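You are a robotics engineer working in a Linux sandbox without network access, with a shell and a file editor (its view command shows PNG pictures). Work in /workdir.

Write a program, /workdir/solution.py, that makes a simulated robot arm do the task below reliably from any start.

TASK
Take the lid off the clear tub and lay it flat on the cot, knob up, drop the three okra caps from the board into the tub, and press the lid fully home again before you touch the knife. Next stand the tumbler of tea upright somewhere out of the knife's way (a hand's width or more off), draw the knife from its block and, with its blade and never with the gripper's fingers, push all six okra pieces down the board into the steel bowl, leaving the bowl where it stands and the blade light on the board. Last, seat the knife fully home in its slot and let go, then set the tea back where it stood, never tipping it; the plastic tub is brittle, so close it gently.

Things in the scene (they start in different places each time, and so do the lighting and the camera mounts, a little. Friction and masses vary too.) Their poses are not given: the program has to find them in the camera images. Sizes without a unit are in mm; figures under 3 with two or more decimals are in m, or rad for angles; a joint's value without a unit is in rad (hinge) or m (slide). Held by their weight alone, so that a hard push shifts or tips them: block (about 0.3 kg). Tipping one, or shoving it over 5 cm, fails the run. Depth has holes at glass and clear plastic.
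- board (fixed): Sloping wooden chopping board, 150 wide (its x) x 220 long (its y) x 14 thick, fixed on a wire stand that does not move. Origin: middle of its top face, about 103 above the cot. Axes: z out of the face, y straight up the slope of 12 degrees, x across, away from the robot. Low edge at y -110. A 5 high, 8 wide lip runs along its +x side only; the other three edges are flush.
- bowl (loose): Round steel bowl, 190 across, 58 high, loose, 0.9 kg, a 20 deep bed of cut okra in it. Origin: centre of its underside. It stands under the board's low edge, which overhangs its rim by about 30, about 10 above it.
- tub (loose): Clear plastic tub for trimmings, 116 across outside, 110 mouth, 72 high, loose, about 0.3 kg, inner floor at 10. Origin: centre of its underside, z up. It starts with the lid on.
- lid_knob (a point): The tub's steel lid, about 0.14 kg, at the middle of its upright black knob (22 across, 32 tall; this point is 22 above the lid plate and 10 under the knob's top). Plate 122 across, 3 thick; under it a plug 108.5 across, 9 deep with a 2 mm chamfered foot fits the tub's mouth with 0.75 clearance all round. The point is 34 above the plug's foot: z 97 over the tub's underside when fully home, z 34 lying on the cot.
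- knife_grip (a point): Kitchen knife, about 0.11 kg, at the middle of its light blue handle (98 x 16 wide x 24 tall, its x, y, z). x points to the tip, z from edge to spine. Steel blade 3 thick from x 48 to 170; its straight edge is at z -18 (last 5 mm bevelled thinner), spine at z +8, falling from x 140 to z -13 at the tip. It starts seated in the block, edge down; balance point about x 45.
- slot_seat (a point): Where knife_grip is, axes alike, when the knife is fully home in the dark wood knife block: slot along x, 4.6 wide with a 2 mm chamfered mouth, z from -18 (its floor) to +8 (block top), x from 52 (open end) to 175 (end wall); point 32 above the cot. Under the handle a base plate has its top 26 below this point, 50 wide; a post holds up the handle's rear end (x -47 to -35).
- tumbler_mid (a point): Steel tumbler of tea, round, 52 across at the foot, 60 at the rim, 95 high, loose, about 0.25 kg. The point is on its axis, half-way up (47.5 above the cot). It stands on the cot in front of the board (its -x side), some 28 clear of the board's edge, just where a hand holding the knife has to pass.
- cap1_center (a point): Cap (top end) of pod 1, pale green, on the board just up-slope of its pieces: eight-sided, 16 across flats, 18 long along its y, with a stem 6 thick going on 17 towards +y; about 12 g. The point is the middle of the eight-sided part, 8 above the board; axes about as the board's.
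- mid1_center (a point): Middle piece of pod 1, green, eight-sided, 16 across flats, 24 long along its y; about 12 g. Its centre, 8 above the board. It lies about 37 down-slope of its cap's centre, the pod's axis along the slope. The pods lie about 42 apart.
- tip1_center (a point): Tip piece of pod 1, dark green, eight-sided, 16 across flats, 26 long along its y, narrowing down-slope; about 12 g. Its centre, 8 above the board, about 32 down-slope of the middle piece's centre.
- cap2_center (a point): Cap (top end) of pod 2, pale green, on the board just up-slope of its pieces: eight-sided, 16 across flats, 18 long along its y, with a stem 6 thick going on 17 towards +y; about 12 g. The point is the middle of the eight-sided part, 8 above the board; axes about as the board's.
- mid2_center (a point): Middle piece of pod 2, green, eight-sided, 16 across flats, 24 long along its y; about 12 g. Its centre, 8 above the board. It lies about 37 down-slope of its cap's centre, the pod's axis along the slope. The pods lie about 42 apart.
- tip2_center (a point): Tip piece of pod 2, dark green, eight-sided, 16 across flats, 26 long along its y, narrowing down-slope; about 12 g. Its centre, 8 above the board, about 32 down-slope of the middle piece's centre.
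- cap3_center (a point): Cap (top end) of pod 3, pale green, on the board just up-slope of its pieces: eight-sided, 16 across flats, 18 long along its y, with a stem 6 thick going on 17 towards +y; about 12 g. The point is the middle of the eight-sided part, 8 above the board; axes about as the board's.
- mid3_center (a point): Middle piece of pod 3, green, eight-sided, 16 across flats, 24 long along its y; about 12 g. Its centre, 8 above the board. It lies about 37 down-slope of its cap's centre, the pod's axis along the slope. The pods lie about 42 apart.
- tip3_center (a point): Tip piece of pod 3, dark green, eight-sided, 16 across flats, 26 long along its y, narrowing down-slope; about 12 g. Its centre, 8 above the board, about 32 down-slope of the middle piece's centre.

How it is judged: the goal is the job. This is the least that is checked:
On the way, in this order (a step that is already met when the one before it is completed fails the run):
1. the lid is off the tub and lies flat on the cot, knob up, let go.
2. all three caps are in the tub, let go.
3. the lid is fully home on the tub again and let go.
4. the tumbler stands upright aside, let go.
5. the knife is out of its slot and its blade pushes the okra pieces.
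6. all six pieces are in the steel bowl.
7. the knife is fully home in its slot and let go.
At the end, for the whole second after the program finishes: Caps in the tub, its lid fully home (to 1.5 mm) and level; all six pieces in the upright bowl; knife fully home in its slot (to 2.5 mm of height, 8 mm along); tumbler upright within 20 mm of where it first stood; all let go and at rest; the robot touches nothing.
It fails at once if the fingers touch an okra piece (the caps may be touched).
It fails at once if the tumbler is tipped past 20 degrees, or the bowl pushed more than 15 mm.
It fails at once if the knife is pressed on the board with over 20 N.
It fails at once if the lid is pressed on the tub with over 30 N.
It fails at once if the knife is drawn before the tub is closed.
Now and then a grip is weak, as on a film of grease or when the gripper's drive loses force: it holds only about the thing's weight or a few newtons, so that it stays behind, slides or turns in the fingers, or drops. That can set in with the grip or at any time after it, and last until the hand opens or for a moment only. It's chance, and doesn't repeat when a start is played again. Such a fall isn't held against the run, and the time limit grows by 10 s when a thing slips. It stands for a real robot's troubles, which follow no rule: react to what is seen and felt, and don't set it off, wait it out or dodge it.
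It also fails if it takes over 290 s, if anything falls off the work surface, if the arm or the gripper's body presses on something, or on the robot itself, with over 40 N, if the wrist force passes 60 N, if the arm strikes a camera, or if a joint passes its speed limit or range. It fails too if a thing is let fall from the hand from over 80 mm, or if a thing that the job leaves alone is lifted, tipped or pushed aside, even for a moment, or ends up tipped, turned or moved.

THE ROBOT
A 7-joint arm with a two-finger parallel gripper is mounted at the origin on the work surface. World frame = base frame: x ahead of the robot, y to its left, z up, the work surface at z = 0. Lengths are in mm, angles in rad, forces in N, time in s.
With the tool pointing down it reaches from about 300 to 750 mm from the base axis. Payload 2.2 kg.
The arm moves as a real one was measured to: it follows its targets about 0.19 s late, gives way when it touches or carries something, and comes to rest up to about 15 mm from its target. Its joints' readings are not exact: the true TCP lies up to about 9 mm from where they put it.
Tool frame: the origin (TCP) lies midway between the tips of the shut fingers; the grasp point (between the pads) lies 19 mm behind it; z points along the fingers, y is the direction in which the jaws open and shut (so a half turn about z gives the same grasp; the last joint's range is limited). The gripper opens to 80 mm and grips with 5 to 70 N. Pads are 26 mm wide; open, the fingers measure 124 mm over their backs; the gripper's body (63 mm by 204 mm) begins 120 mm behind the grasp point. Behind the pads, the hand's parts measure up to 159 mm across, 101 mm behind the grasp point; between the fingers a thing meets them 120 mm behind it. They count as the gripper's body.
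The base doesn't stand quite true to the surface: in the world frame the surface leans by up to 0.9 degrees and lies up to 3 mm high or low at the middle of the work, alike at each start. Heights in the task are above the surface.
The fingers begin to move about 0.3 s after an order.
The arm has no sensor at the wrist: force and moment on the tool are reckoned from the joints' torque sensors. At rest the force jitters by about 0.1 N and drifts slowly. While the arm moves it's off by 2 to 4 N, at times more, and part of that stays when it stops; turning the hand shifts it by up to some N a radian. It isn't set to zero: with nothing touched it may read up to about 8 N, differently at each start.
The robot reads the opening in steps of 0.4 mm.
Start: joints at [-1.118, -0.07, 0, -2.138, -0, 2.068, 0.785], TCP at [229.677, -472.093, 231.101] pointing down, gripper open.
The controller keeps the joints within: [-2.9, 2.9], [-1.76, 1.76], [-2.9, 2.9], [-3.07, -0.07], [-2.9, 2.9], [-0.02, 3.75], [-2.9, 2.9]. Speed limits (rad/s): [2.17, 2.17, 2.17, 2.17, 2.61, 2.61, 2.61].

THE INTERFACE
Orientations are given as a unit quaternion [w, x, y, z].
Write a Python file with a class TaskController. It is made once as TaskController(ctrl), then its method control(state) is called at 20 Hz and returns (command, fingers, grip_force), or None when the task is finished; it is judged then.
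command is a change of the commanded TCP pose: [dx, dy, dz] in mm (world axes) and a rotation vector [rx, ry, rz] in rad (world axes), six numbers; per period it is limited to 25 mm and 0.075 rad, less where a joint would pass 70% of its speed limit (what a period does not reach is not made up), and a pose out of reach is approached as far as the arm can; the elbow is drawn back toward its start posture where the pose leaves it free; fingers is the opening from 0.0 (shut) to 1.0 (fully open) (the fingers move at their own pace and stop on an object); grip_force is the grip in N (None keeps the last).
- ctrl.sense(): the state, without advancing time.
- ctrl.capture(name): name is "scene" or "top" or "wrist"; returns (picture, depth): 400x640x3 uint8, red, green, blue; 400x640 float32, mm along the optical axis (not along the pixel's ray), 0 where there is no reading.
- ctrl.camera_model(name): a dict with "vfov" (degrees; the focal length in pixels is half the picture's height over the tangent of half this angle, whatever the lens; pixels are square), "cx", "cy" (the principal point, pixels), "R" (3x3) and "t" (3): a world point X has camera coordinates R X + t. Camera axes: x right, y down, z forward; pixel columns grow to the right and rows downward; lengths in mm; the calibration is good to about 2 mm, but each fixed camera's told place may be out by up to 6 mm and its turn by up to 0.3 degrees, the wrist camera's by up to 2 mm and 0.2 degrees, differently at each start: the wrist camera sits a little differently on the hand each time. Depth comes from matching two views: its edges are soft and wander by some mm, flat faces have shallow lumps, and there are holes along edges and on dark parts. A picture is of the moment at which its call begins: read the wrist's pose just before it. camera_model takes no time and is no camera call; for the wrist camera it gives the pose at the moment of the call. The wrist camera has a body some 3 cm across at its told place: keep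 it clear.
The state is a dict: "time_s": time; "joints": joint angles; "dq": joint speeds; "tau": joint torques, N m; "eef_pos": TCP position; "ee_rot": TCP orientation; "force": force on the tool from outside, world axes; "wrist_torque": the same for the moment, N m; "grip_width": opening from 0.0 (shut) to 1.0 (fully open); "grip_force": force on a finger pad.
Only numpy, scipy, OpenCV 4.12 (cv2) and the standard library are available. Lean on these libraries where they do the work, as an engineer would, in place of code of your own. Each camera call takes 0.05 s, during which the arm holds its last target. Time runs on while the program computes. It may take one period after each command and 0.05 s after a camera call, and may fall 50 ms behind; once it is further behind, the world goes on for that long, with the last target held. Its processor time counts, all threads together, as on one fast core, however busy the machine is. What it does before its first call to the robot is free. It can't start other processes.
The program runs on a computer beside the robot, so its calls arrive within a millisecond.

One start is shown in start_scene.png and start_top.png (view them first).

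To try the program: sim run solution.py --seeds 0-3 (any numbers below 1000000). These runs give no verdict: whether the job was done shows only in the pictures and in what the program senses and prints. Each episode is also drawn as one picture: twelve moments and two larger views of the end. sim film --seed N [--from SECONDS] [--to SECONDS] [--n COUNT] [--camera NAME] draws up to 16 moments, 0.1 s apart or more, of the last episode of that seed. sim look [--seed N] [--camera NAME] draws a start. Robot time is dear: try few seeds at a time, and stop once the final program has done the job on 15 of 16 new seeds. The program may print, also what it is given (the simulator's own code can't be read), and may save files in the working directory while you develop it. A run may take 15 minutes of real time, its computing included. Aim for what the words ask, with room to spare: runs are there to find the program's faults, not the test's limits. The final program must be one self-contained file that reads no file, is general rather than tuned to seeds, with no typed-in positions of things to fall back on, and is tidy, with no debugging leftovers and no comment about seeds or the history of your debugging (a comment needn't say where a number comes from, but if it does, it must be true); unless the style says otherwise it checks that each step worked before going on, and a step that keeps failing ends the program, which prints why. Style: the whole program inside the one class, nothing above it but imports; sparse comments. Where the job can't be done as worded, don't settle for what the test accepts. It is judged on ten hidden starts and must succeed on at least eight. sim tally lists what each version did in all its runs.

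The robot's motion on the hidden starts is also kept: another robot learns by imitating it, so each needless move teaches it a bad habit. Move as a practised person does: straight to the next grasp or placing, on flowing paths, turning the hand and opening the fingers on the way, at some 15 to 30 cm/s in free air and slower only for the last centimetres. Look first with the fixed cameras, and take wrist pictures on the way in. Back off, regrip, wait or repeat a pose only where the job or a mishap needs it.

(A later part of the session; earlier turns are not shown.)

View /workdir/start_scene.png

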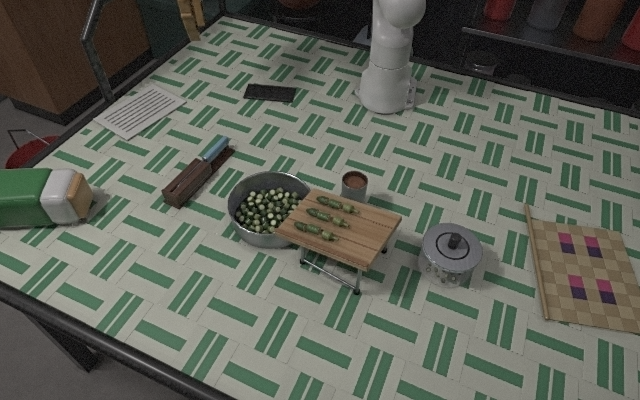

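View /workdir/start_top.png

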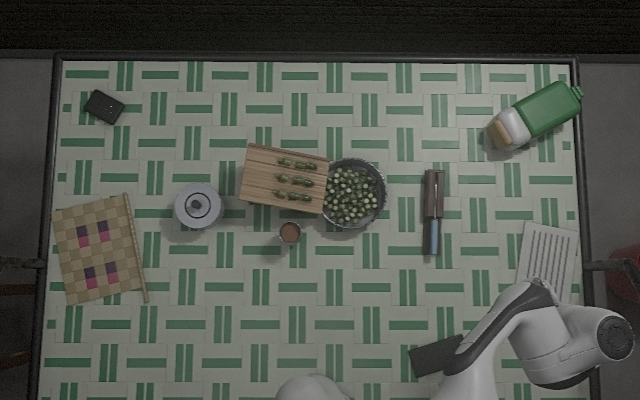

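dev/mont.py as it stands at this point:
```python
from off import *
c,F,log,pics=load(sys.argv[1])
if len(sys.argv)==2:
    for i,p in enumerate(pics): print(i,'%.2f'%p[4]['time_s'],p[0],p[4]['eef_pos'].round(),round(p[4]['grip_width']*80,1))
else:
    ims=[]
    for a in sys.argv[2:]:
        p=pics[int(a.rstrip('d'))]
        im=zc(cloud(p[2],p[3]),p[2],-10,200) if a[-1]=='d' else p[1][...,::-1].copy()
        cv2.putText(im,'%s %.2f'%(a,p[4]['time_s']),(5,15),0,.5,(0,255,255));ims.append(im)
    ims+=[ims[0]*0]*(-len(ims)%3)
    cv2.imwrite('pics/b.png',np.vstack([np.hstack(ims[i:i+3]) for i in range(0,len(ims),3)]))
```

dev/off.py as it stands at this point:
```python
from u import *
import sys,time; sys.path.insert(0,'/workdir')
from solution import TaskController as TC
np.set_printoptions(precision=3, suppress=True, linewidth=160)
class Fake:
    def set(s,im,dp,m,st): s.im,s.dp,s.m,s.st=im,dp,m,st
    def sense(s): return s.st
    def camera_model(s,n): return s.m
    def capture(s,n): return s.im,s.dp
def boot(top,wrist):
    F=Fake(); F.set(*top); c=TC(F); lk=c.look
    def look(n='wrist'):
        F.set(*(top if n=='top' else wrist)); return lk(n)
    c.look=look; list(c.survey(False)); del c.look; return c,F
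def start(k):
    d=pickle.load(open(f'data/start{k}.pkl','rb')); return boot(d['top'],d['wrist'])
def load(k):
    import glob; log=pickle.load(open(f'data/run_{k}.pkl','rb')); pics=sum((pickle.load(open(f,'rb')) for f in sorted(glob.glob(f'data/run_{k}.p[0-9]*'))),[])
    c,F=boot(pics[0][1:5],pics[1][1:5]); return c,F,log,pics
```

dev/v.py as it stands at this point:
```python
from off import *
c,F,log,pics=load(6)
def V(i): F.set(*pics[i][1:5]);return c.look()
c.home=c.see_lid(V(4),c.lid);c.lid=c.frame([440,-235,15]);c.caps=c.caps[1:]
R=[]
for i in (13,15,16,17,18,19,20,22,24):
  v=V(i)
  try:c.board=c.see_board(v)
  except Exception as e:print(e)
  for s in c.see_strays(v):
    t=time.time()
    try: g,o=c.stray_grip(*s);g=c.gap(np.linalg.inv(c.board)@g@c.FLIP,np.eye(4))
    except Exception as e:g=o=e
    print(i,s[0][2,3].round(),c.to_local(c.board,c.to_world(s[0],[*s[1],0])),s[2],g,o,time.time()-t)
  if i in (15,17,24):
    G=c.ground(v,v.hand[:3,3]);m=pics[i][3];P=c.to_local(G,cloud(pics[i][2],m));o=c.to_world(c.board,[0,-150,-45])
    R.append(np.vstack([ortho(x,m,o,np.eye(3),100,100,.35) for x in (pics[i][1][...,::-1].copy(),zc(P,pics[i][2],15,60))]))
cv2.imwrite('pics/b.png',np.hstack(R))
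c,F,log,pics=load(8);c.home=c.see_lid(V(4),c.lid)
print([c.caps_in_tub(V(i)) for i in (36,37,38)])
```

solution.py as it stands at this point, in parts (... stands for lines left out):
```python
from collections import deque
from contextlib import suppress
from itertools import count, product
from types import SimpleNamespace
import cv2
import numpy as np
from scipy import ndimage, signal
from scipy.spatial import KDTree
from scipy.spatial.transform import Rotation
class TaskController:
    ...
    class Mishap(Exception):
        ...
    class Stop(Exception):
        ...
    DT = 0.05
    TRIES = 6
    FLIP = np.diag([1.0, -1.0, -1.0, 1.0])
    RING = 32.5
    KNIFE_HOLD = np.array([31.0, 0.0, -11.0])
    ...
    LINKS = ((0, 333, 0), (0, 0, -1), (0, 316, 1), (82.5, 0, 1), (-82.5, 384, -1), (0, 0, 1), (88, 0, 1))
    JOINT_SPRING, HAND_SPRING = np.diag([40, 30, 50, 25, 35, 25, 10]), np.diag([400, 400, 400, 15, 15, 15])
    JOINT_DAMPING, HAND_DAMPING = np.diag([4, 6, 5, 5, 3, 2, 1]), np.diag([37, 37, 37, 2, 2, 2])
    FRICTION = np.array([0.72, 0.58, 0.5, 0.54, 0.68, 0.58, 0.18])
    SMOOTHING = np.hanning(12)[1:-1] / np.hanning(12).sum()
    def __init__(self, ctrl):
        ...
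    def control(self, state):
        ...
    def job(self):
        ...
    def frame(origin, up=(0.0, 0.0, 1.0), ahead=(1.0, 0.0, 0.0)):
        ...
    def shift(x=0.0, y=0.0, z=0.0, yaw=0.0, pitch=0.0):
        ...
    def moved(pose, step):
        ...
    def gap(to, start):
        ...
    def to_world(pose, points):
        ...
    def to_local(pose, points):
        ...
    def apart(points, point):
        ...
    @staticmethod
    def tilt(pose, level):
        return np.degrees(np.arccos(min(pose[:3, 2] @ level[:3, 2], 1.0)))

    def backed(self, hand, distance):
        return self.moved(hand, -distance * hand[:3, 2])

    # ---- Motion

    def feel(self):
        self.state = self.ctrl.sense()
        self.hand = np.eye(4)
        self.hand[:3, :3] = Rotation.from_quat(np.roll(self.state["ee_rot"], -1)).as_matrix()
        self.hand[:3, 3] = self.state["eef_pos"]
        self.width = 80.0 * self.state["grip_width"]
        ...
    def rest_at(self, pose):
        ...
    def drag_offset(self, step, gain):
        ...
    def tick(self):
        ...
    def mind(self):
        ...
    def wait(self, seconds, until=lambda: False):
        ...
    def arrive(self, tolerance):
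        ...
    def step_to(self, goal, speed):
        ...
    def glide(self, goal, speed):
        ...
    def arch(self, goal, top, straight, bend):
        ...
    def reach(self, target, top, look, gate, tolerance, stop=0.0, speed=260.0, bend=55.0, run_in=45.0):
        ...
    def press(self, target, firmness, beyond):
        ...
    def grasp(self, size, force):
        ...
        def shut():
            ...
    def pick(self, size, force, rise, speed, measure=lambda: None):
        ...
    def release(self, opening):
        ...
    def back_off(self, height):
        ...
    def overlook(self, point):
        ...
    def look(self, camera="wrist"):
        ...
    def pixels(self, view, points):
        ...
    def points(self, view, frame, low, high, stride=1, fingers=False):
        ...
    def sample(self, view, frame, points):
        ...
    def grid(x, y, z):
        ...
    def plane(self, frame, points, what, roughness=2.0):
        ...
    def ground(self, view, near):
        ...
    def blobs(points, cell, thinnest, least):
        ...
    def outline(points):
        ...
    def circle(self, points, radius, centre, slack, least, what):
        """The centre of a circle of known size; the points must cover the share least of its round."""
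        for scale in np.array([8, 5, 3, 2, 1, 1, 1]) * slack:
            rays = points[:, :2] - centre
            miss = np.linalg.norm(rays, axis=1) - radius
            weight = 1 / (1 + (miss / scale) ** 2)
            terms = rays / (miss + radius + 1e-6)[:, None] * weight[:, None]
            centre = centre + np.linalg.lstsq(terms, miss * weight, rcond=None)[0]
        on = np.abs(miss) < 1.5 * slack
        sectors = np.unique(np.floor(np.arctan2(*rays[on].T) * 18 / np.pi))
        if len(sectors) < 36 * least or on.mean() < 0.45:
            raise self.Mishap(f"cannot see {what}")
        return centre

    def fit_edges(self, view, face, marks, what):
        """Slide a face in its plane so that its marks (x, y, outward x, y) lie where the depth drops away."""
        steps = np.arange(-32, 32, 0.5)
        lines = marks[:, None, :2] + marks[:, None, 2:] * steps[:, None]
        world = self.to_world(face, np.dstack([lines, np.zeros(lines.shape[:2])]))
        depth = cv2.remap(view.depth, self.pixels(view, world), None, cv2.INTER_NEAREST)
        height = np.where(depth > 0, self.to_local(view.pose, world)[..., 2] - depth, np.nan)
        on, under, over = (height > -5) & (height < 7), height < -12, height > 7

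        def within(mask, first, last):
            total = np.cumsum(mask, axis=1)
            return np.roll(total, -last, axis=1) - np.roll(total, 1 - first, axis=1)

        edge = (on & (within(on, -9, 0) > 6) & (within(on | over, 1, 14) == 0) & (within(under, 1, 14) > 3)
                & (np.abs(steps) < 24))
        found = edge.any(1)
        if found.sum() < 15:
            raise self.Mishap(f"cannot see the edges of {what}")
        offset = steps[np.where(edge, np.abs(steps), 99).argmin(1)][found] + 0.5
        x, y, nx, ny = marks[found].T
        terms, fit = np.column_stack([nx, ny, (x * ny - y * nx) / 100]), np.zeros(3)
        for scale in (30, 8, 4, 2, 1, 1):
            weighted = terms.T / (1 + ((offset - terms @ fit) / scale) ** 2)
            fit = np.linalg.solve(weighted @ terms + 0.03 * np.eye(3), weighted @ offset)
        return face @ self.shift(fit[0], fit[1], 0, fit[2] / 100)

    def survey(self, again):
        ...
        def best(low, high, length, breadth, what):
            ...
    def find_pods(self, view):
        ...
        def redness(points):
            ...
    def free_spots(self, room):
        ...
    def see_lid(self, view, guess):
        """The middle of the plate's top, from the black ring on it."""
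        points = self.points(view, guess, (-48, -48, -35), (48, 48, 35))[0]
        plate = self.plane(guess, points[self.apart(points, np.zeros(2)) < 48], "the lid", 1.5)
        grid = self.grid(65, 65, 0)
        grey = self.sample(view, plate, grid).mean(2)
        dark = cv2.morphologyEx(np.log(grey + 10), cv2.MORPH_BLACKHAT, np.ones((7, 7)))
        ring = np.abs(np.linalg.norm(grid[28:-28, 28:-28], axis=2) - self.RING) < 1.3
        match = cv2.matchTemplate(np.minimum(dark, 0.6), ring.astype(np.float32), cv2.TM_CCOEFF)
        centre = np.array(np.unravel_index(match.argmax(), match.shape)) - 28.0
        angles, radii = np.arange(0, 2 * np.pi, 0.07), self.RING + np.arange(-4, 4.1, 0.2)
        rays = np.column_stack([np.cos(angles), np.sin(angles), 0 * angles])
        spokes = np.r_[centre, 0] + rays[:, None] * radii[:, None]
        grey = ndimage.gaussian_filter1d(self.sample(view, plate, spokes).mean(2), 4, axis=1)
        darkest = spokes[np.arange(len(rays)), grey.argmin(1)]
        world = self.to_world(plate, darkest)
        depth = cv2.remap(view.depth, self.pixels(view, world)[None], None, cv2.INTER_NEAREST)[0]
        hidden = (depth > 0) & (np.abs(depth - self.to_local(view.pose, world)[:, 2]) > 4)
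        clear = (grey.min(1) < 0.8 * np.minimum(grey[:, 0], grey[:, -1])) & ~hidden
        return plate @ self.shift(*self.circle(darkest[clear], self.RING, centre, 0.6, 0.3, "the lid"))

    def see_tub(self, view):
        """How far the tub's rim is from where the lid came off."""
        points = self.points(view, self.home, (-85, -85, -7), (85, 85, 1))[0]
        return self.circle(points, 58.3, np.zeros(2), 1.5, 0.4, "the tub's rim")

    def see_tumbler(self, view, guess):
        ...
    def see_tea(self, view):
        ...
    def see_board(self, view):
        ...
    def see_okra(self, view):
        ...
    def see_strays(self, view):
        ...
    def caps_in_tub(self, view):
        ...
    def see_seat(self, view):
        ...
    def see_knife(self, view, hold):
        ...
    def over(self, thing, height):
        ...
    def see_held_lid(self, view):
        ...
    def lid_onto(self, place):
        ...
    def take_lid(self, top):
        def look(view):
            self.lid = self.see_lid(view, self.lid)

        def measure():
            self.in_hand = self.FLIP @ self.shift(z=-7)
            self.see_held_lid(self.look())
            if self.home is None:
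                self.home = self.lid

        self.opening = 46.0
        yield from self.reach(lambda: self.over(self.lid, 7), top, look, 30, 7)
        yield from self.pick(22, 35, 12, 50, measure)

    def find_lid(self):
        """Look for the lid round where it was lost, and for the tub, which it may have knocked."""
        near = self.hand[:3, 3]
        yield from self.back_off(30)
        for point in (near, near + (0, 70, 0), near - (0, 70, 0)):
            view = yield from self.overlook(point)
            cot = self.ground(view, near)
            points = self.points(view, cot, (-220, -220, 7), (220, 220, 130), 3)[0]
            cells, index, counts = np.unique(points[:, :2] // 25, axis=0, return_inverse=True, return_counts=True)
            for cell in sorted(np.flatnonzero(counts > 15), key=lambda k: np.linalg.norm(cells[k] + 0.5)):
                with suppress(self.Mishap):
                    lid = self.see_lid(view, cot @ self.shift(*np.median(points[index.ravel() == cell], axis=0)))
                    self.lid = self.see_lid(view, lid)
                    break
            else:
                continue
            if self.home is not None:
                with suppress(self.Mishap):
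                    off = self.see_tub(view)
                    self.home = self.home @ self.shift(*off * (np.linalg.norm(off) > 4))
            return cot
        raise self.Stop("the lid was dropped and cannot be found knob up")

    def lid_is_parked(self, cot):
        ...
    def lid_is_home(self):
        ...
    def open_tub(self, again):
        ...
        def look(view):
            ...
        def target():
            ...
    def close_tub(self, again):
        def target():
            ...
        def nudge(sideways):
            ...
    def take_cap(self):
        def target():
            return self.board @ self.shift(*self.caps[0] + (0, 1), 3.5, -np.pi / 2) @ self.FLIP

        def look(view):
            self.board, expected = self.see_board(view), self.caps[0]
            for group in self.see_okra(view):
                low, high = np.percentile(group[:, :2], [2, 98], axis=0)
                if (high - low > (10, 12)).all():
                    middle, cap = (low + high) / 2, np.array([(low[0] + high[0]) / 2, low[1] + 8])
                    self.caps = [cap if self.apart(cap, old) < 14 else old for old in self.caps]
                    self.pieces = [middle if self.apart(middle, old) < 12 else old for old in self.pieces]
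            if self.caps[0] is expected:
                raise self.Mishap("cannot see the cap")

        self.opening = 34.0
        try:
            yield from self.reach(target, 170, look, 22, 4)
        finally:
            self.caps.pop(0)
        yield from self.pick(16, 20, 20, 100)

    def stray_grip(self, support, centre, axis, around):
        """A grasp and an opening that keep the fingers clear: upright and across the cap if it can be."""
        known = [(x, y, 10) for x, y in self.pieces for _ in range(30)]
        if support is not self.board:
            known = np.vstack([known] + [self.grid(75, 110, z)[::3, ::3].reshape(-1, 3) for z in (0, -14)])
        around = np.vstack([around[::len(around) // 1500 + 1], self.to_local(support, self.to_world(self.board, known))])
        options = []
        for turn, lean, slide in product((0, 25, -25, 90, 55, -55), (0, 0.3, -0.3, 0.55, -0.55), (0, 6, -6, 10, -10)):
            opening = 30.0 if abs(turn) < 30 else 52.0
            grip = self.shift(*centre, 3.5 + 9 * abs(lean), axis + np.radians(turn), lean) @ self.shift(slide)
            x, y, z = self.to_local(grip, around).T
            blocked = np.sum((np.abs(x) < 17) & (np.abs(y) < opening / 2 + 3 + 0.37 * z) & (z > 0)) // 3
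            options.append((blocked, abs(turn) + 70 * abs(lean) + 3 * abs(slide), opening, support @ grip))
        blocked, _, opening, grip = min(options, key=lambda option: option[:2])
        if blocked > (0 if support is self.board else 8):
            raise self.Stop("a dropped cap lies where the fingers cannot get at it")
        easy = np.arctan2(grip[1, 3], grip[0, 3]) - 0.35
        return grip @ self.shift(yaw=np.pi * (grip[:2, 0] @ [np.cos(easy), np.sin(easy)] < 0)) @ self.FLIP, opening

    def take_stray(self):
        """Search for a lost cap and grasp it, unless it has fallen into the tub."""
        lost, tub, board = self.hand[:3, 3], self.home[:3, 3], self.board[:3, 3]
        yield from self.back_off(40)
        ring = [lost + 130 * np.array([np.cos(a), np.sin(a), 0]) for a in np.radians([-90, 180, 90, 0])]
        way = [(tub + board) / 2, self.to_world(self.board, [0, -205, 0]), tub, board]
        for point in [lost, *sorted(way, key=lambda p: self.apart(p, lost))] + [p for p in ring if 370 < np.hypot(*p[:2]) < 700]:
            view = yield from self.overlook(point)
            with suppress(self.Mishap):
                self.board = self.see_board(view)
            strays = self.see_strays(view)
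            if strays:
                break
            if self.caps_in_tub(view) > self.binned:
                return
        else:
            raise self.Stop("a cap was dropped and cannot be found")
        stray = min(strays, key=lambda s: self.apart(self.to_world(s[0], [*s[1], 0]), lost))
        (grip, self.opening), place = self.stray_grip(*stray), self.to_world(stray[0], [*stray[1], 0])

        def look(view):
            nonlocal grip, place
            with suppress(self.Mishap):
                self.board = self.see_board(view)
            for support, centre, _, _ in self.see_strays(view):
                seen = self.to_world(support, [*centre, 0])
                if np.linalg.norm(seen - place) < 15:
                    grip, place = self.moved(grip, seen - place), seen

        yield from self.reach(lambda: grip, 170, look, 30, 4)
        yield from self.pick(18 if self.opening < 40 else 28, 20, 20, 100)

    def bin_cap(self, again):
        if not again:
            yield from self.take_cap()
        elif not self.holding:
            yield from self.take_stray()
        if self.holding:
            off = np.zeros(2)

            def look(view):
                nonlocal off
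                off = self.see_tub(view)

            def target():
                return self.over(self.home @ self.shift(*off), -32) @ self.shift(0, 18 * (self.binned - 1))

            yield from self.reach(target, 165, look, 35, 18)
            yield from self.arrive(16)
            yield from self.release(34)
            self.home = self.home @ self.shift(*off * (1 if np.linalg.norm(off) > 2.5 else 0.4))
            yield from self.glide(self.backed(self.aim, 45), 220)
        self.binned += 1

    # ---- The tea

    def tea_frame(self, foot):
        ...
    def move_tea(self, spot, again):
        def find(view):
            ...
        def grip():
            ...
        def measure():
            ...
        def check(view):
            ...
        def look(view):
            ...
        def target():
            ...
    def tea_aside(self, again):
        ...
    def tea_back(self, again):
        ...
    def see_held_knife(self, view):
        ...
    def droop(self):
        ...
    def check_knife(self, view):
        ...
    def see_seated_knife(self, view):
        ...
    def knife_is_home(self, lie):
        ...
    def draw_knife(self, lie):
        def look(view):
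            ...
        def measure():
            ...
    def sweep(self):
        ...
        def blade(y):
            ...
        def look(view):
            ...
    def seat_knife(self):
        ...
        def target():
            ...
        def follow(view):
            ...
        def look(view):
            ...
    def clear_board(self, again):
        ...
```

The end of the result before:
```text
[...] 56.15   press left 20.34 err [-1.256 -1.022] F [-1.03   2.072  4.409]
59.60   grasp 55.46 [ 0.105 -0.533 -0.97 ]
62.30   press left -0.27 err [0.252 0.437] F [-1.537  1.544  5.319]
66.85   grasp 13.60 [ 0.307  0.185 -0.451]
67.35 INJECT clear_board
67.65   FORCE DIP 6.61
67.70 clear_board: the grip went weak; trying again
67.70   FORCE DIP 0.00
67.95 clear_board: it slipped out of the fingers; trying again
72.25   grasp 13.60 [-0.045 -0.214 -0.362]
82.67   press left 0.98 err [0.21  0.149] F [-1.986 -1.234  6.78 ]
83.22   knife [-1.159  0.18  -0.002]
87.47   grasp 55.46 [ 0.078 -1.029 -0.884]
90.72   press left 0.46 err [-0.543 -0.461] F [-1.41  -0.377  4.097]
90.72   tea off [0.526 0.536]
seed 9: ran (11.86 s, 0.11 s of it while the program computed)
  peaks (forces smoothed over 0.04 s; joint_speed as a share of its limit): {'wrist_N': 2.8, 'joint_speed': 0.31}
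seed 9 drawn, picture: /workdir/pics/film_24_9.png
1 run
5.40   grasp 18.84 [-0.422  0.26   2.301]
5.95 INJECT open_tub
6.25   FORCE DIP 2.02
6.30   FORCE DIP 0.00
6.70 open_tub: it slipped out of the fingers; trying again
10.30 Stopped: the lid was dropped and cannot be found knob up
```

```bash
cd /workdir; python3 dev/mont.py 6 | sed -n 13,30p; python3 dev/mont.py 9 | tail -7; python3 dev/mont.py 9 -5 -4 -1; cp pics/b.png pics/c.png; python3 dev/mont.py 6 13 14 15 16 17 18 19 20 21 22 23 24 25 26 27
```

View /workdir/pics/b.png

View /workdir/pics/c.png

```text
12 8.95 job/bin_cap/take_cap/reach/look [564.  34. 158.] 33.8
13 13.55 job/bin_cap/take_stray/overlook/look [ 570. -136.  200.] 0.3
14 14.30 job/bin_cap/take_stray/overlook/look [579. -82. 200.] 0.3
15 15.00 job/bin_cap/take_stray/reach/look [ 580. -102.  186.] 31.0
16 15.90 job/bin_cap/take_stray/reach/look [ 574. -127.  112.] 52.0
17 16.35 job/bin_cap/take_stray/reach/look [ 563. -110.   76.] 52.0
18 21.10 job/bin_cap/reach/look [ 549. -244.  161.] 16.0
19 21.50 job/bin_cap/reach/look [ 556. -334.  144.] 16.0
20 21.70 job/bin_cap/reach/look [ 558. -354.  110.] 16.0
21 24.70 job/bin_cap/take_cap/reach/look [594. -87. 171.] 33.8
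22 25.00 job/bin_cap/take_cap/reach/look [601. -15. 169.] 33.8
23 25.25 job/bin_cap/take_cap/reach/look [603.  31. 159.] 33.8
24 29.60 job/bin_cap/take_stray/overlook/look [602. 129. 197.] 45.0
25 29.75 job/bin_cap/take_stray/reach/look [602. 134. 197.] 45.0
26 30.05 job/bin_cap/take_stray/reach/look [605. 111. 192.] 38.7
27 30.35 job/bin_cap/take_stray/reach/look [603.  51. 172.] 30.0
28 33.80 job/bin_cap/reach/look [ 565. -248.  164.] 13.3
29 34.20 job/bin_cap/reach/look [ 551. -339.  147.] 13.3
5 5.40 job/open_tub/take_lid/pick/measure/look [509. 307.  82.] 18.8
6 6.40 job/open_tub/reach/look [481. 257. 121.] 22.7
7 8.50 job/open_tub/find_lid/overlook/look [419. 273. 200.] 30.3
8 9.25 job/open_tub/find_lid/overlook/look [410. 338. 200.] 30.3
9 10.30 job/open_tub/find_lid/overlook/look [428. 220. 201.] 30.3
10 10.46  [428. 215. 200.] 30.3
11 10.51  [428. 215. 200.] 30.3
```

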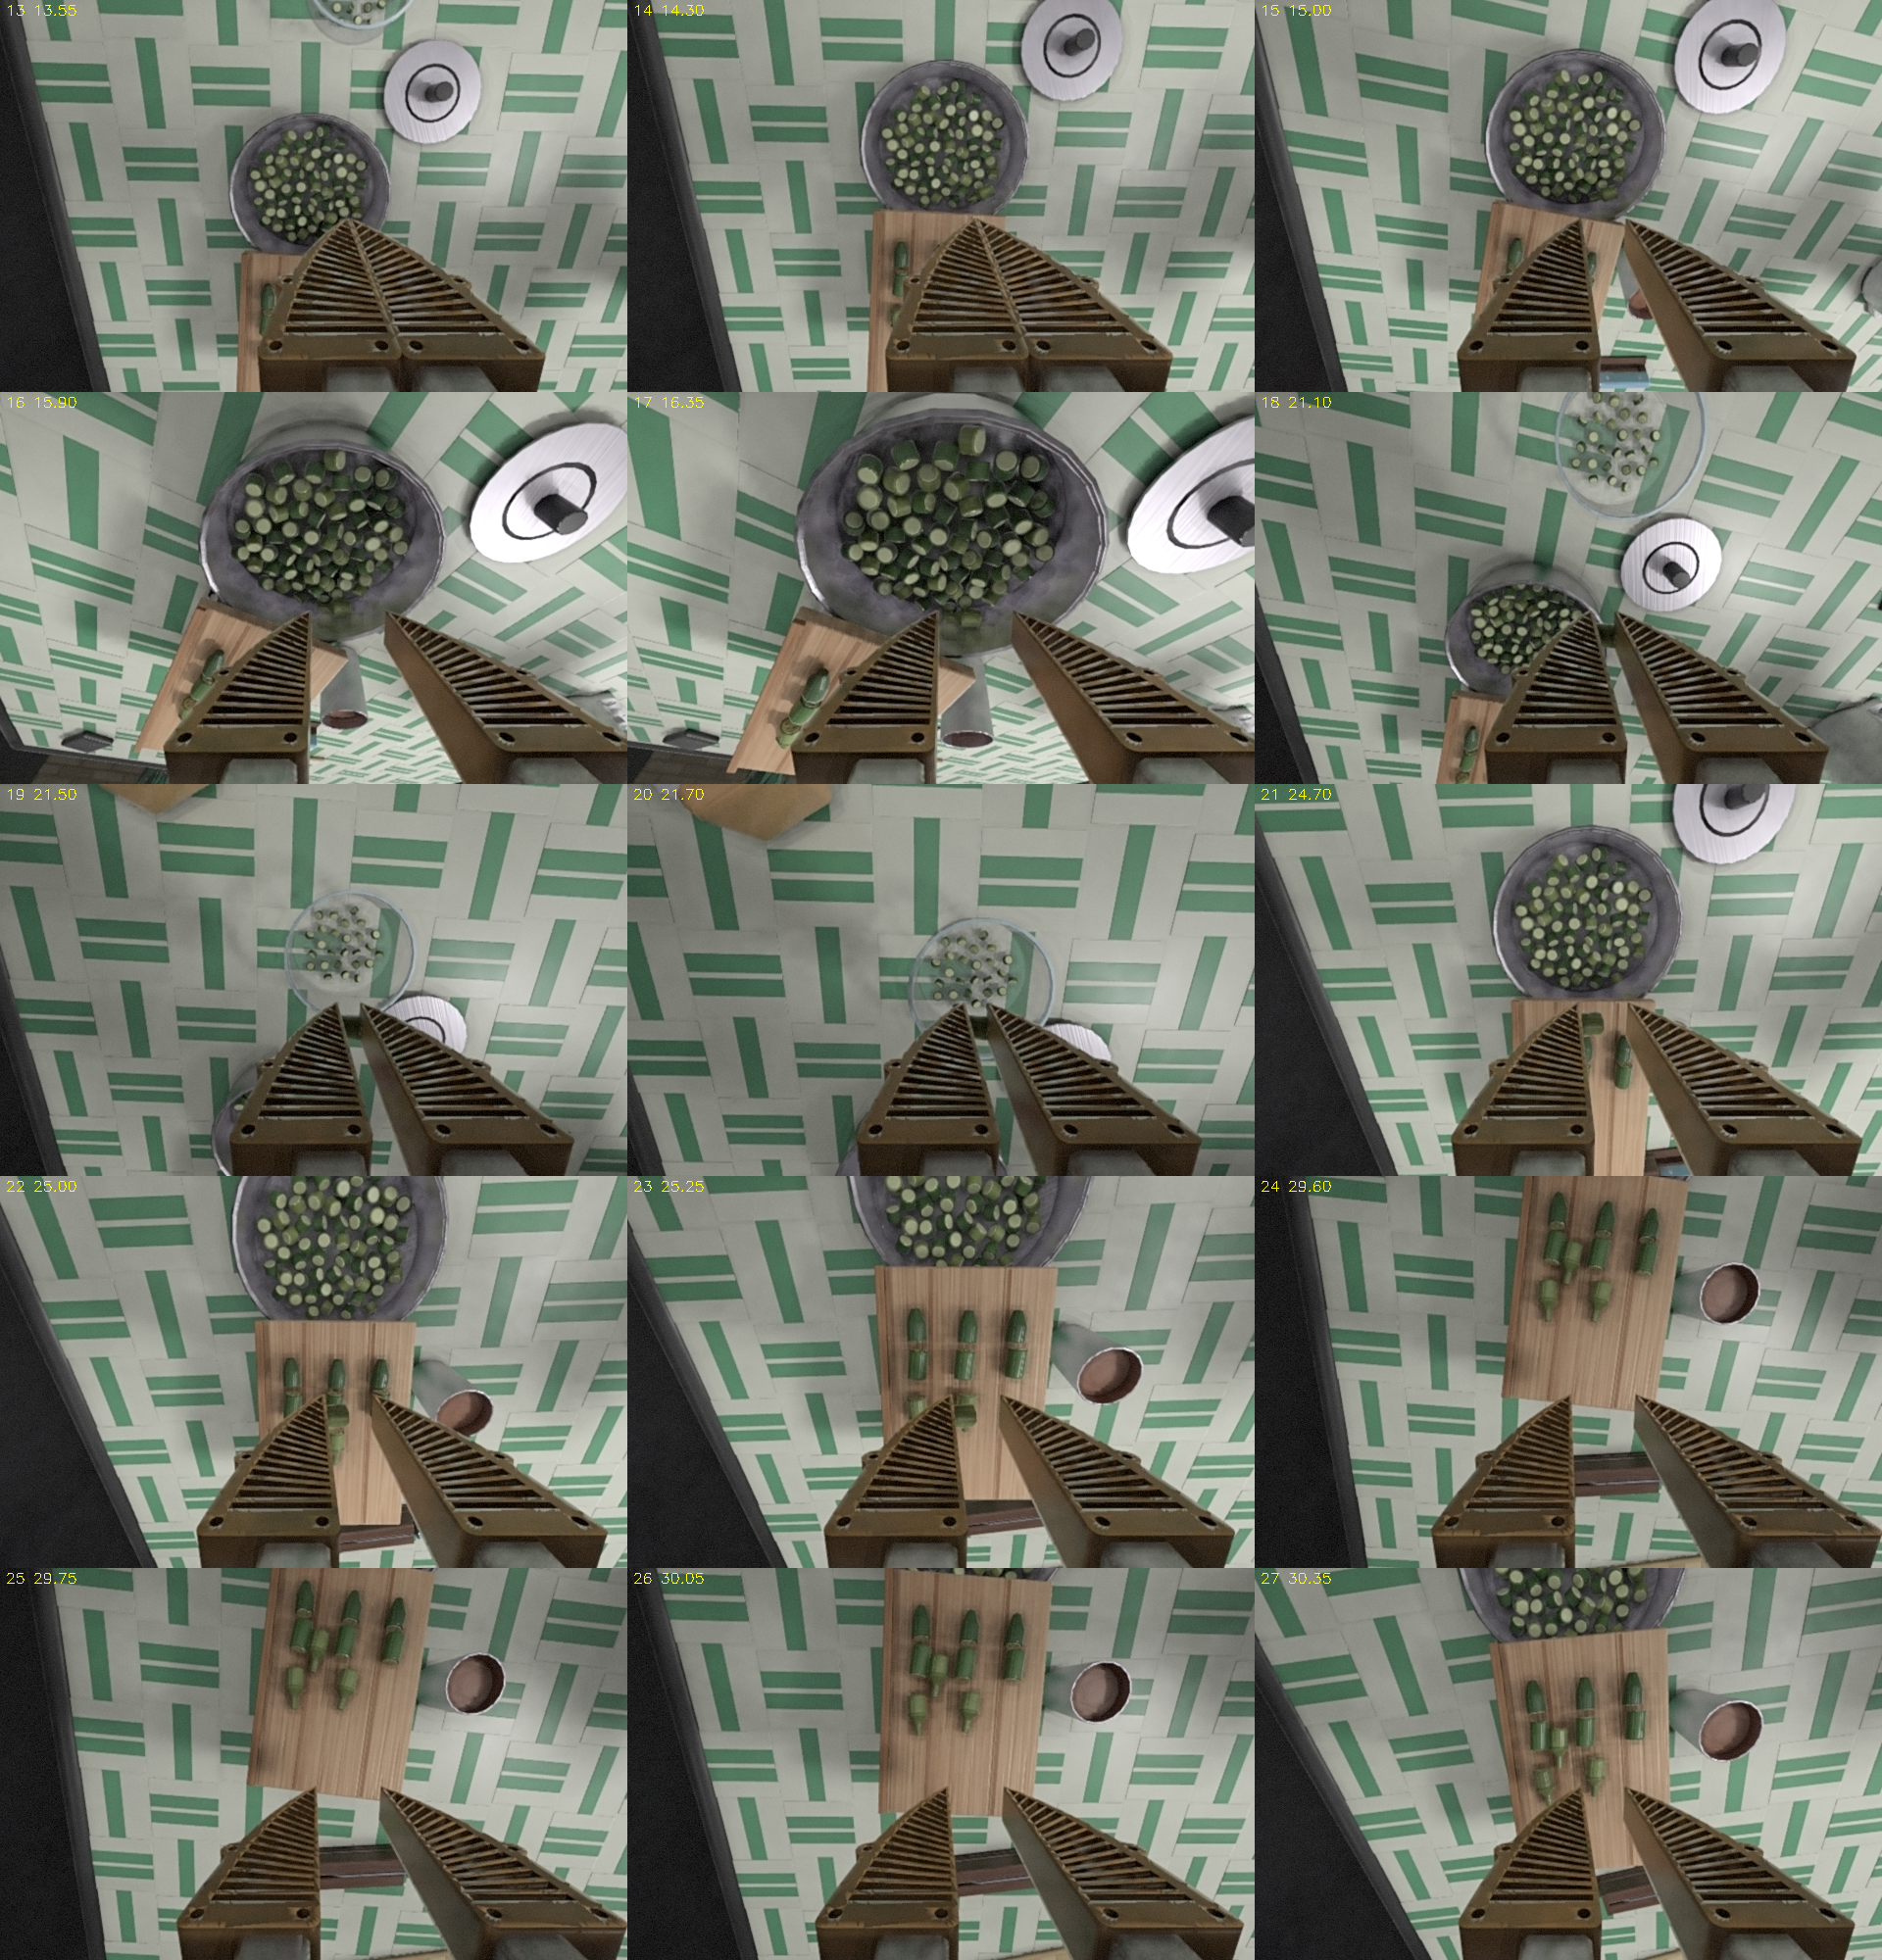

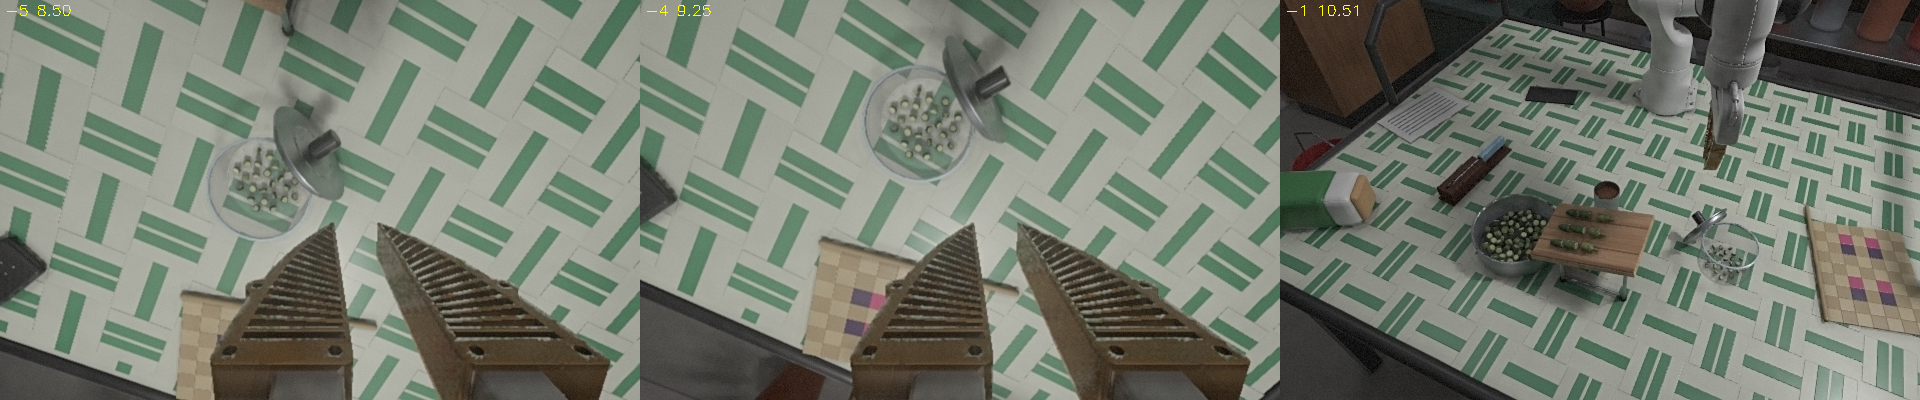

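```bash
cd /workdir; python3 - <<'E'
s=open('solution.py').read()
def rep(a,b,n=1):
    global s
    assert s.count(a)>=1,a
    s=s.replace(a,b)
a=s.index("    def stray_grip(");b=s.index("    def take_stray(")
s=s[:a]+'''    def stray_grip(self, support, centre, axis, around):
        """A grasp across the cap that keeps the fingers clear of what is round it, upright if it can be."""
        known = [(x, y, 10) for x, y in self.pieces for _ in range(30)]
        if support is not self.board:
            known = np.vstack([known] + [self.grid(75, 110, z)[::4, ::4].reshape(-1, 3) for z in (0, -14)])
        known = self.to_local(support, self.to_world(self.board, known))
        around = np.vstack([around[::len(around) // 1500 + 1], known[self.apart(known, centre) < 80]])
        leans = [(0, 0)] + [(size * np.cos(a), size * np.sin(a)) for size in (0.3, 0.6) for a in np.arange(8) * np.pi / 4]
        options = []
        for turn, lean, slide in product((0, 0.4, -0.4), leans, (0, 7, -7)):
            grip = self.frame([*centre, 3.5 + 8 * np.hypot(*lean)], [*lean, 1], [np.cos(axis + turn), np.sin(axis + turn), 0])
            grip = grip @ self.shift(slide)
            x, y, z = self.to_local(grip, around).T
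            blocked = np.sum((np.abs(x) < 16) & (np.abs(y) < 17 + 0.37 * z) & (z > 0)) // 3
            options.append((blocked, abs(turn) + np.hypot(*lean) + abs(slide) / 20, support @ grip))
        blocked, _, grip = min(options, key=lambda option: option[:2])
        if blocked > (0 if support is self.board else 8):
            raise self.Stop("a dropped cap lies where the fingers cannot get at it")
        return self.easier(grip)

'''+s[b:]
rep("(grip, self.opening), place =","grip, place =")
rep("        yield from self.reach(lambda: grip, 170, look, 30, 4)\n","        self.opening = 30.0\n        yield from self.reach(lambda: grip, 170, look, 30, 4)\n")
rep("self.pick(18 if self.opening < 40 else 28, 20, 20, 100)","self.pick(16, 20, 20, 100)")
rep('''    # ---- Motion
''','''    def easier(self, grip):
        """The hand pointing down a frame's z, whichever way round suits the last joint."""
        yaw = np.arctan2(grip[1, 3], grip[0, 3]) - 0.35
        return grip @ self.shift(yaw=np.pi * (grip[:2, 0] @ [np.cos(yaw), np.sin(yaw)] < 0)) @ self.FLIP

    # ---- Motion
''')
rep('''            yield from self.glide(self.backed(self.aim, 45), 220)
        self.binned += 1''','''            yield from self.glide(self.backed(self.aim, 45), 220)
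            view = self.look()
            inner = view.width / 2 - 4
            if len(self.points(view, view.hand, (-11, -inner, -22), (11, inner, 0), fingers=True)[0]) > 60:
                raise self.Stop("a cap sticks to the fingers")
        self.binned += 1''')
rep('''    def see_tub(self, view):''','''    def see_knob(self, view, guess):
        """The lid, more roughly but however it leans or shines, from its plate and the knob on it."""
        for roughness in (20, 5, 1.5):
            points = self.points(view, guess, (-42, -42, -42), (42, 42, 42), 2)[0]
            guess = self.plane(guess, points[np.linalg.norm(points, axis=1) < 42], "the lid", roughness)
        knob = self.points(view, guess, (-45, -45, 27), (45, 45, 36))[0]
        groups = [knob[mask] for mask in self.blobs(knob, 2, 8, 150)]
        if len(groups) != 1 or self.outline(groups[0])[1] > 30:
            raise self.Mishap("cannot see the lid's knob")
        lid = guess @ self.shift(*self.outline(groups[0])[0])
        plate = self.points(view, lid, (-50, -50, -3), (50, 50, 3), 2)[0]
        if len(plate) < 200 or self.outline(plate)[2] < 70:
            raise self.Mishap("cannot see the lid's plate")
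        return lid

    def see_tub(self, view):''')
rep('''            self.lid = self.see_lid(view, self.lid)

        def measure''','''            try:
                self.lid = self.see_lid(view, self.lid)
            except self.Mishap:
                self.lid = self.see_knob(view, self.lid)

        def target():
            if self.tilt(self.lid, np.eye(4)) < 20:
                return self.over(self.lid, 7)
            return self.easier(self.frame(self.lid[:3, 3], self.lid[:3, 2], uphill) @ self.shift(z=7))

        def measure''')
rep('''        self.opening = 46.0
        yield from self.reach(lambda: self.over(self.lid, 7), top, look, 30, 7)''','''        self.opening, uphill = 46.0, self.lid[:3, 2] * (-1, -1, 0)
        yield from self.reach(target, top, look, 30, 7)''')
rep('''                    lid = self.see_lid(view, cot @ self.shift(*np.median(points[index.ravel() == cell], axis=0)))
                    self.lid = self.see_lid(view, lid)
                    break
            else:
                continue
''','''                    lid = self.see_knob(view, cot @ self.shift(*np.median(points[index.ravel() == cell], axis=0)))
                    self.lid = self.see_knob(view, lid)
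                    break
            else:
                continue
            with suppress(self.Mishap):
                self.lid = self.see_lid(view, self.lid)
''')
open('solution.py','w').write(s)
E
cat > dev/v.py <<'E'
from off import *
def V(i): F.set(*pics[i][1:5]);return c.look()
for k,I in ((9,(2,3,7,8,9)),(6,(13,14,16,21,22,24))):
 c,F,log,pics=load(k)
 for i in I:
  v=V(i);near=v.hand[:3,3]+v.hand[:3,0]*80;cot=c.ground(v,near);t=time.time()
  points = c.points(v, cot, (-220, -220, 7), (220, 220, 130), 3)[0]
  cells, index, counts = np.unique(points[:, :2] // 25, axis=0, return_inverse=True, return_counts=True);o=[]
  for cell in np.flatnonzero(counts > 15):
    try: l=c.see_knob(v,c.see_knob(v, cot @ c.shift(*np.median(points[index.ravel() == cell], axis=0))));o.append(np.r_[l[:3,3],c.tilt(l,cot)])
    except TC.Mishap: pass
  print(k,i,(counts>15).sum(),len(o),np.mean(o,0) if o else '',np.ptp(o,axis=0) if o else '',round(time.time()-t,2))
E
python3 dev/v.py
```

```text
9 2 40 0   0.21
9 3 29 0   0.13
9 7 13 6 [473.805 240.128  66.137  72.139] [1.334 0.282 2.063 0.086] 0.08
9 8 11 0   0.04
9 9 32 5 [473.05  239.229  62.568  71.845] [0.598 0.366 0.602 0.086] 0.17
6 13 76 13 [ 447.49  -253.636   19.55     0.097] [0.039 0.064 0.026 0.023] 0.26
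6 14 85 16 [ 448.848 -253.695   20.205    0.235] [0.072 0.032 0.041 0.115] 0.31
6 16 88 13 [ 444.138 -253.638   20.365    0.185] [0.102 0.077 0.02  0.151] 0.51
6 21 80 0   0.25
6 22 83 0   0.26
6 24 66 0   0.28
```

```bash
cd /workdir; python3 - <<'E'
s=open('solution.py').read()
def rep(a,b,n=1):
    global s
    assert s.count(a)>=1,a
    s=s.replace(a,b)
rep('''            try:
                self.lid = self.see_lid(view, self.lid)
            except self.Mishap:
                self.lid = self.see_knob(view, self.lid)
''','''            self.lid = self.see_lid(view, self.lid)
''')
rep('''            if self.tilt(self.lid, np.eye(4)) < 20:
                return self.over(self.lid, 7)
            return self.easier(self.frame(self.lid[:3, 3], self.lid[:3, 2], uphill) @ self.shift(z=7))
''','''            if lean < 20:
                return self.over(self.lid, 7)
            knob = self.frame(self.lid[:3, 3], self.lid[:3, 2], self.lid[:3, 2] * (-1, -1, 0)) @ self.shift(z=21)
            return self.easier(knob @ self.shift(pitch=np.radians(np.clip(lean - 35, 0, 30))) @ self.shift(z=-12))
''')
rep("self.opening, uphill = 46.0, self.lid[:3, 2] * (-1, -1, 0)","self.opening, lean = 46.0, self.tilt(self.lid, np.eye(4))")
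rep("self.in_hand = self.FLIP @ self.shift(z=-7)","self.in_hand = np.linalg.inv(self.hand) @ self.frame(self.lid[:3, 3], self.lid[:3, 2], self.hand[:3, 0])")
rep('''        return plate @ self.shift(*self.circle(darkest[clear], self.RING, centre, 0.6, 0.3, "the lid"))
''','''        try:
            return plate @ self.shift(*self.circle(darkest[clear], self.RING, centre, 0.6, 0.3, "the lid"))
        except self.Mishap:
            return self.fit_edges(view, plate, np.hstack([61 * rays[:, :2], rays[:, :2]]), "the lid")
''')
rep("from the black ring on it.","from the black ring on it or, if glare hides that, from its edge.")
rep("height < -12, height > 7","height < -9, height > 7")
rep('''        return face @ self.shift(fit[0]''','''        if np.sum(np.abs(offset - terms @ fit) < 2.5) < max(12, 0.6 * len(offset)):
            raise self.Mishap(f"the edges of {what} do not fit")
        return face @ self.shift(fit[0]''')
rep('''        if len(sectors) < 36 * least or on.mean() < 0.45:''','''        if len(sectors) < 36 * least or on.sum() < 0.45 * len(on):''')
open('solution.py','w').write(s)
E
cat > dev/v.py <<'E'
from off import *
def V(i): F.set(*pics[i][1:5]);return c.look()
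def T(f,*a):
    try: return f(*a)
    except TC.Mishap as e: return str(e)
def bad(*a): raise TC.Mishap('x')
for k in (9,6,5,1):
 c,F,log,pics=load(k)
 for i,p in enumerate(pics):
  if ('open_tub' in p[0] or 'close_tub' in p[0]) and 'find' not in p[0]:
    v=V(i);g=c.lid if 'take_lid/reach' in p[0] else v.hand@c.FLIP@c.shift(z=-7)
    r=T(c.see_lid,v,g)
    if isinstance(r,str): print(k,i,r,p[0]);continue
    c.lid=r;c.circle=bad;e=T(c.see_lid,v,g);del c.circle;n=T(c.see_knob,v,g)
    print(k,i,p[4]['eef_pos'][2].round(),*[x if isinstance(x,str) else c.to_local(v.hand,x[:3,3])-c.to_local(v.hand,r[:3,3]) for x in (e,n)])
E
python3 dev/v.py
```

```text
9 2 171.0 [-0.077  3.311  0.06 ] cannot see the lid's knob
9 3 163.0 [ 0.436 -0.014 -0.015] cannot see the lid's knob
9 4 141.0 [-0.663 -0.226  0.007] [ 0.526 -0.675 -0.073]
9 5 82.0 [-1.079 -0.605 -0.009] [-0.505  1.39  -0.059]
9 6 121.0 [-1.676 -1.17  -0.192] [-0.165 -2.015 -0.214]
6 2 184.0 [0.345 1.476 0.001] [-0.869 -0.06   0.006]
6 3 167.0 [-0.577 -0.117  0.01 ] [ 1.998 -1.953 -0.1  ]
6 4 148.0 [-0.808 -0.532  0.008] [-0.856 -0.724 -0.074]
6 5 91.0 [-0.638 -0.419 -0.004] [-0.648  0.209 -0.054]
6 6 127.0 [-0.723 -0.688 -0.005] [-0.483  0.167 -0.044]
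6 7 95.0 [-1.227 -0.149 -0.007] [-1.035  1.399 -0.037]
6 8 58.0 [-1.092 -0.248 -0.004] [-1.302  0.323 -0.058]
6 9 24.0 [-0.2   -0.369 -0.003] [-0.502  0.673 -0.   ]
6 37 80.0 [ 0.025  0.205 -0.003] cannot see the lid's knob
6 38 114.0 [-0.116 -0.661 -0.008] [ 0.435 -0.864  0.008]
6 39 83.0 [-0.037 -0.69  -0.009] [-1.039 -0.221  0.02 ]
6 40 25.0 [-0.13  -0.432 -0.   ] [-0.405  1.368 -0.071]
6 41 124.0 [-1.308 -0.423 -0.004] [-0.682  1.072  0.031]
6 42 143.0 [-0.819 -0.919 -0.002] [-0.088  1.39  -0.09 ]
6 43 131.0 [-0.71  -0.688 -0.002] [-0.656  0.835 -0.064]
6 44 92.0 [-0.791 -0.306 -0.003] [-0.494  0.788 -0.053]
6 45 92.0 [-0.539 -0.719 -0.   ] [-0.368  0.713 -0.054]
5 2 182.0 [-0.341  2.117  0.025] [-0.181  0.807  0.004]
5 3 168.0 [-0.739  0.306  0.021] [ 1.813 -1.52  -0.013]
5 4 143.0 [-1.577 -0.466  0.015] [-0.186 -0.262  0.011]
5 5 90.0 [-0.819 -0.424  0.001] [-0.603  1.365 -0.096]
5 7 201.0 [-0.557 -0.552  0.009] [-0.469 -1.299 -0.033]
5 8 177.0 [-0.992 -0.45   0.012] [ 0.8   -0.188 -0.022]
5 9 146.0 [-1.465  0.041  0.013] [-0.066  0.016 -0.023]
5 10 90.0 [-0.554 -0.275 -0.   ] [ 0.723  0.591 -0.015]
5 11 125.0 [-0.989 -0.701  0.043] [ 0.078  0.735 -0.11 ]
5 12 101.0 [-1.352 -0.077  0.063] [ 0.474  1.317 -0.121]
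5 13 58.0 [-1.148  0.043  0.053] [-0.022  1.171 -0.109]
5 14 25.0 [-0.386  0.004  0.017] [-0.113  1.454 -0.092]
5 33 79.0 [ 0.012  0.198 -0.001] cannot see the lid's knob
5 34 114.0 [-0.508 -0.77  -0.003] [ 0.336 -0.297  0.008]
5 35 82.0 [-0.554 -0.346 -0.004] [-0.704  0.183 -0.002]
5 36 25.0 [-0.208 -0.133 -0.001] [ 0.204  0.511 -0.046]
5 37 115.0 [-1.747  0.215 -0.009] [-0.282  0.707  0.037]
5 38 142.0 [-1.442 -0.337 -0.005] [ 0.58   2.505 -0.017]
5 39 130.0 [-1.105  0.13  -0.004] [-0.346  1.51  -0.111]
5 40 91.0 [-0.895 -0.117 -0.004] [ 0.557  2.646 -0.046]
5 41 91.0 [-0.929 -0.131 -0.003] [ 0.242  1.634 -0.138]
1 2 185.0 [0.024 1.897 0.01 ] [-0.215 -0.045 -0.03 ]
1 3 167.0 [-0.616 -0.135  0.013] [-0.196 -0.367 -0.028]
1 4 147.0 [-1.077 -0.409  0.01 ] [-0.127 -0.854 -0.062]
1 5 90.0 [-0.793 -0.28  -0.003] [-0.209  0.    -0.099]
1 6 126.0 [-0.892 -0.584 -0.004] [-0.047  0.007  0.064]
1 7 97.0 [-1.183 -0.231 -0.001] [ 0.124  0.269 -0.014]
1 8 59.0 [-1.031 -0.242 -0.001] [-0.897 -0.036 -0.014]
1 9 24.0 [-0.336 -0.101 -0.002] [-0.377  0.366 -0.021]
1 28 124.0 [ 0.155  0.53  -0.005] [-0.178 -0.654  0.   ]
1 29 115.0 [-0.024 -0.487 -0.   ] [ 0.249 -0.266 -0.007]
1 30 78.0 [-0.226 -0.41  -0.002] [-1.019 -0.639 -0.047]
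1 31 25.0 [-0.428 -0.221 -0.001] [-0.127  0.019 -0.032]
1 32 136.0 [-1.456 -0.086 -0.004] [-0.515  1.218 -0.02 ]
1 33 141.0 [-1.506 -0.319 -0.004] [-0.509  0.31  -0.06 ]
1 34 129.0 [-0.683 -0.409 -0.001] [ 0.072  0.8   -0.015]
1 35 95.0 [-0.805 -0.293  0.036] [-0.859  0.336  0.031]
1 36 102.0 [-0.488 -0.447  0.01 ] [ 0.253  0.991 -0.039]
1 37 90.0 [-0.47  -0.273  0.021] [-0.348  0.499 -0.074]
1 38 91.0 [-0.537 -0.621  0.015] [-0.699 -0.065  0.037]
```

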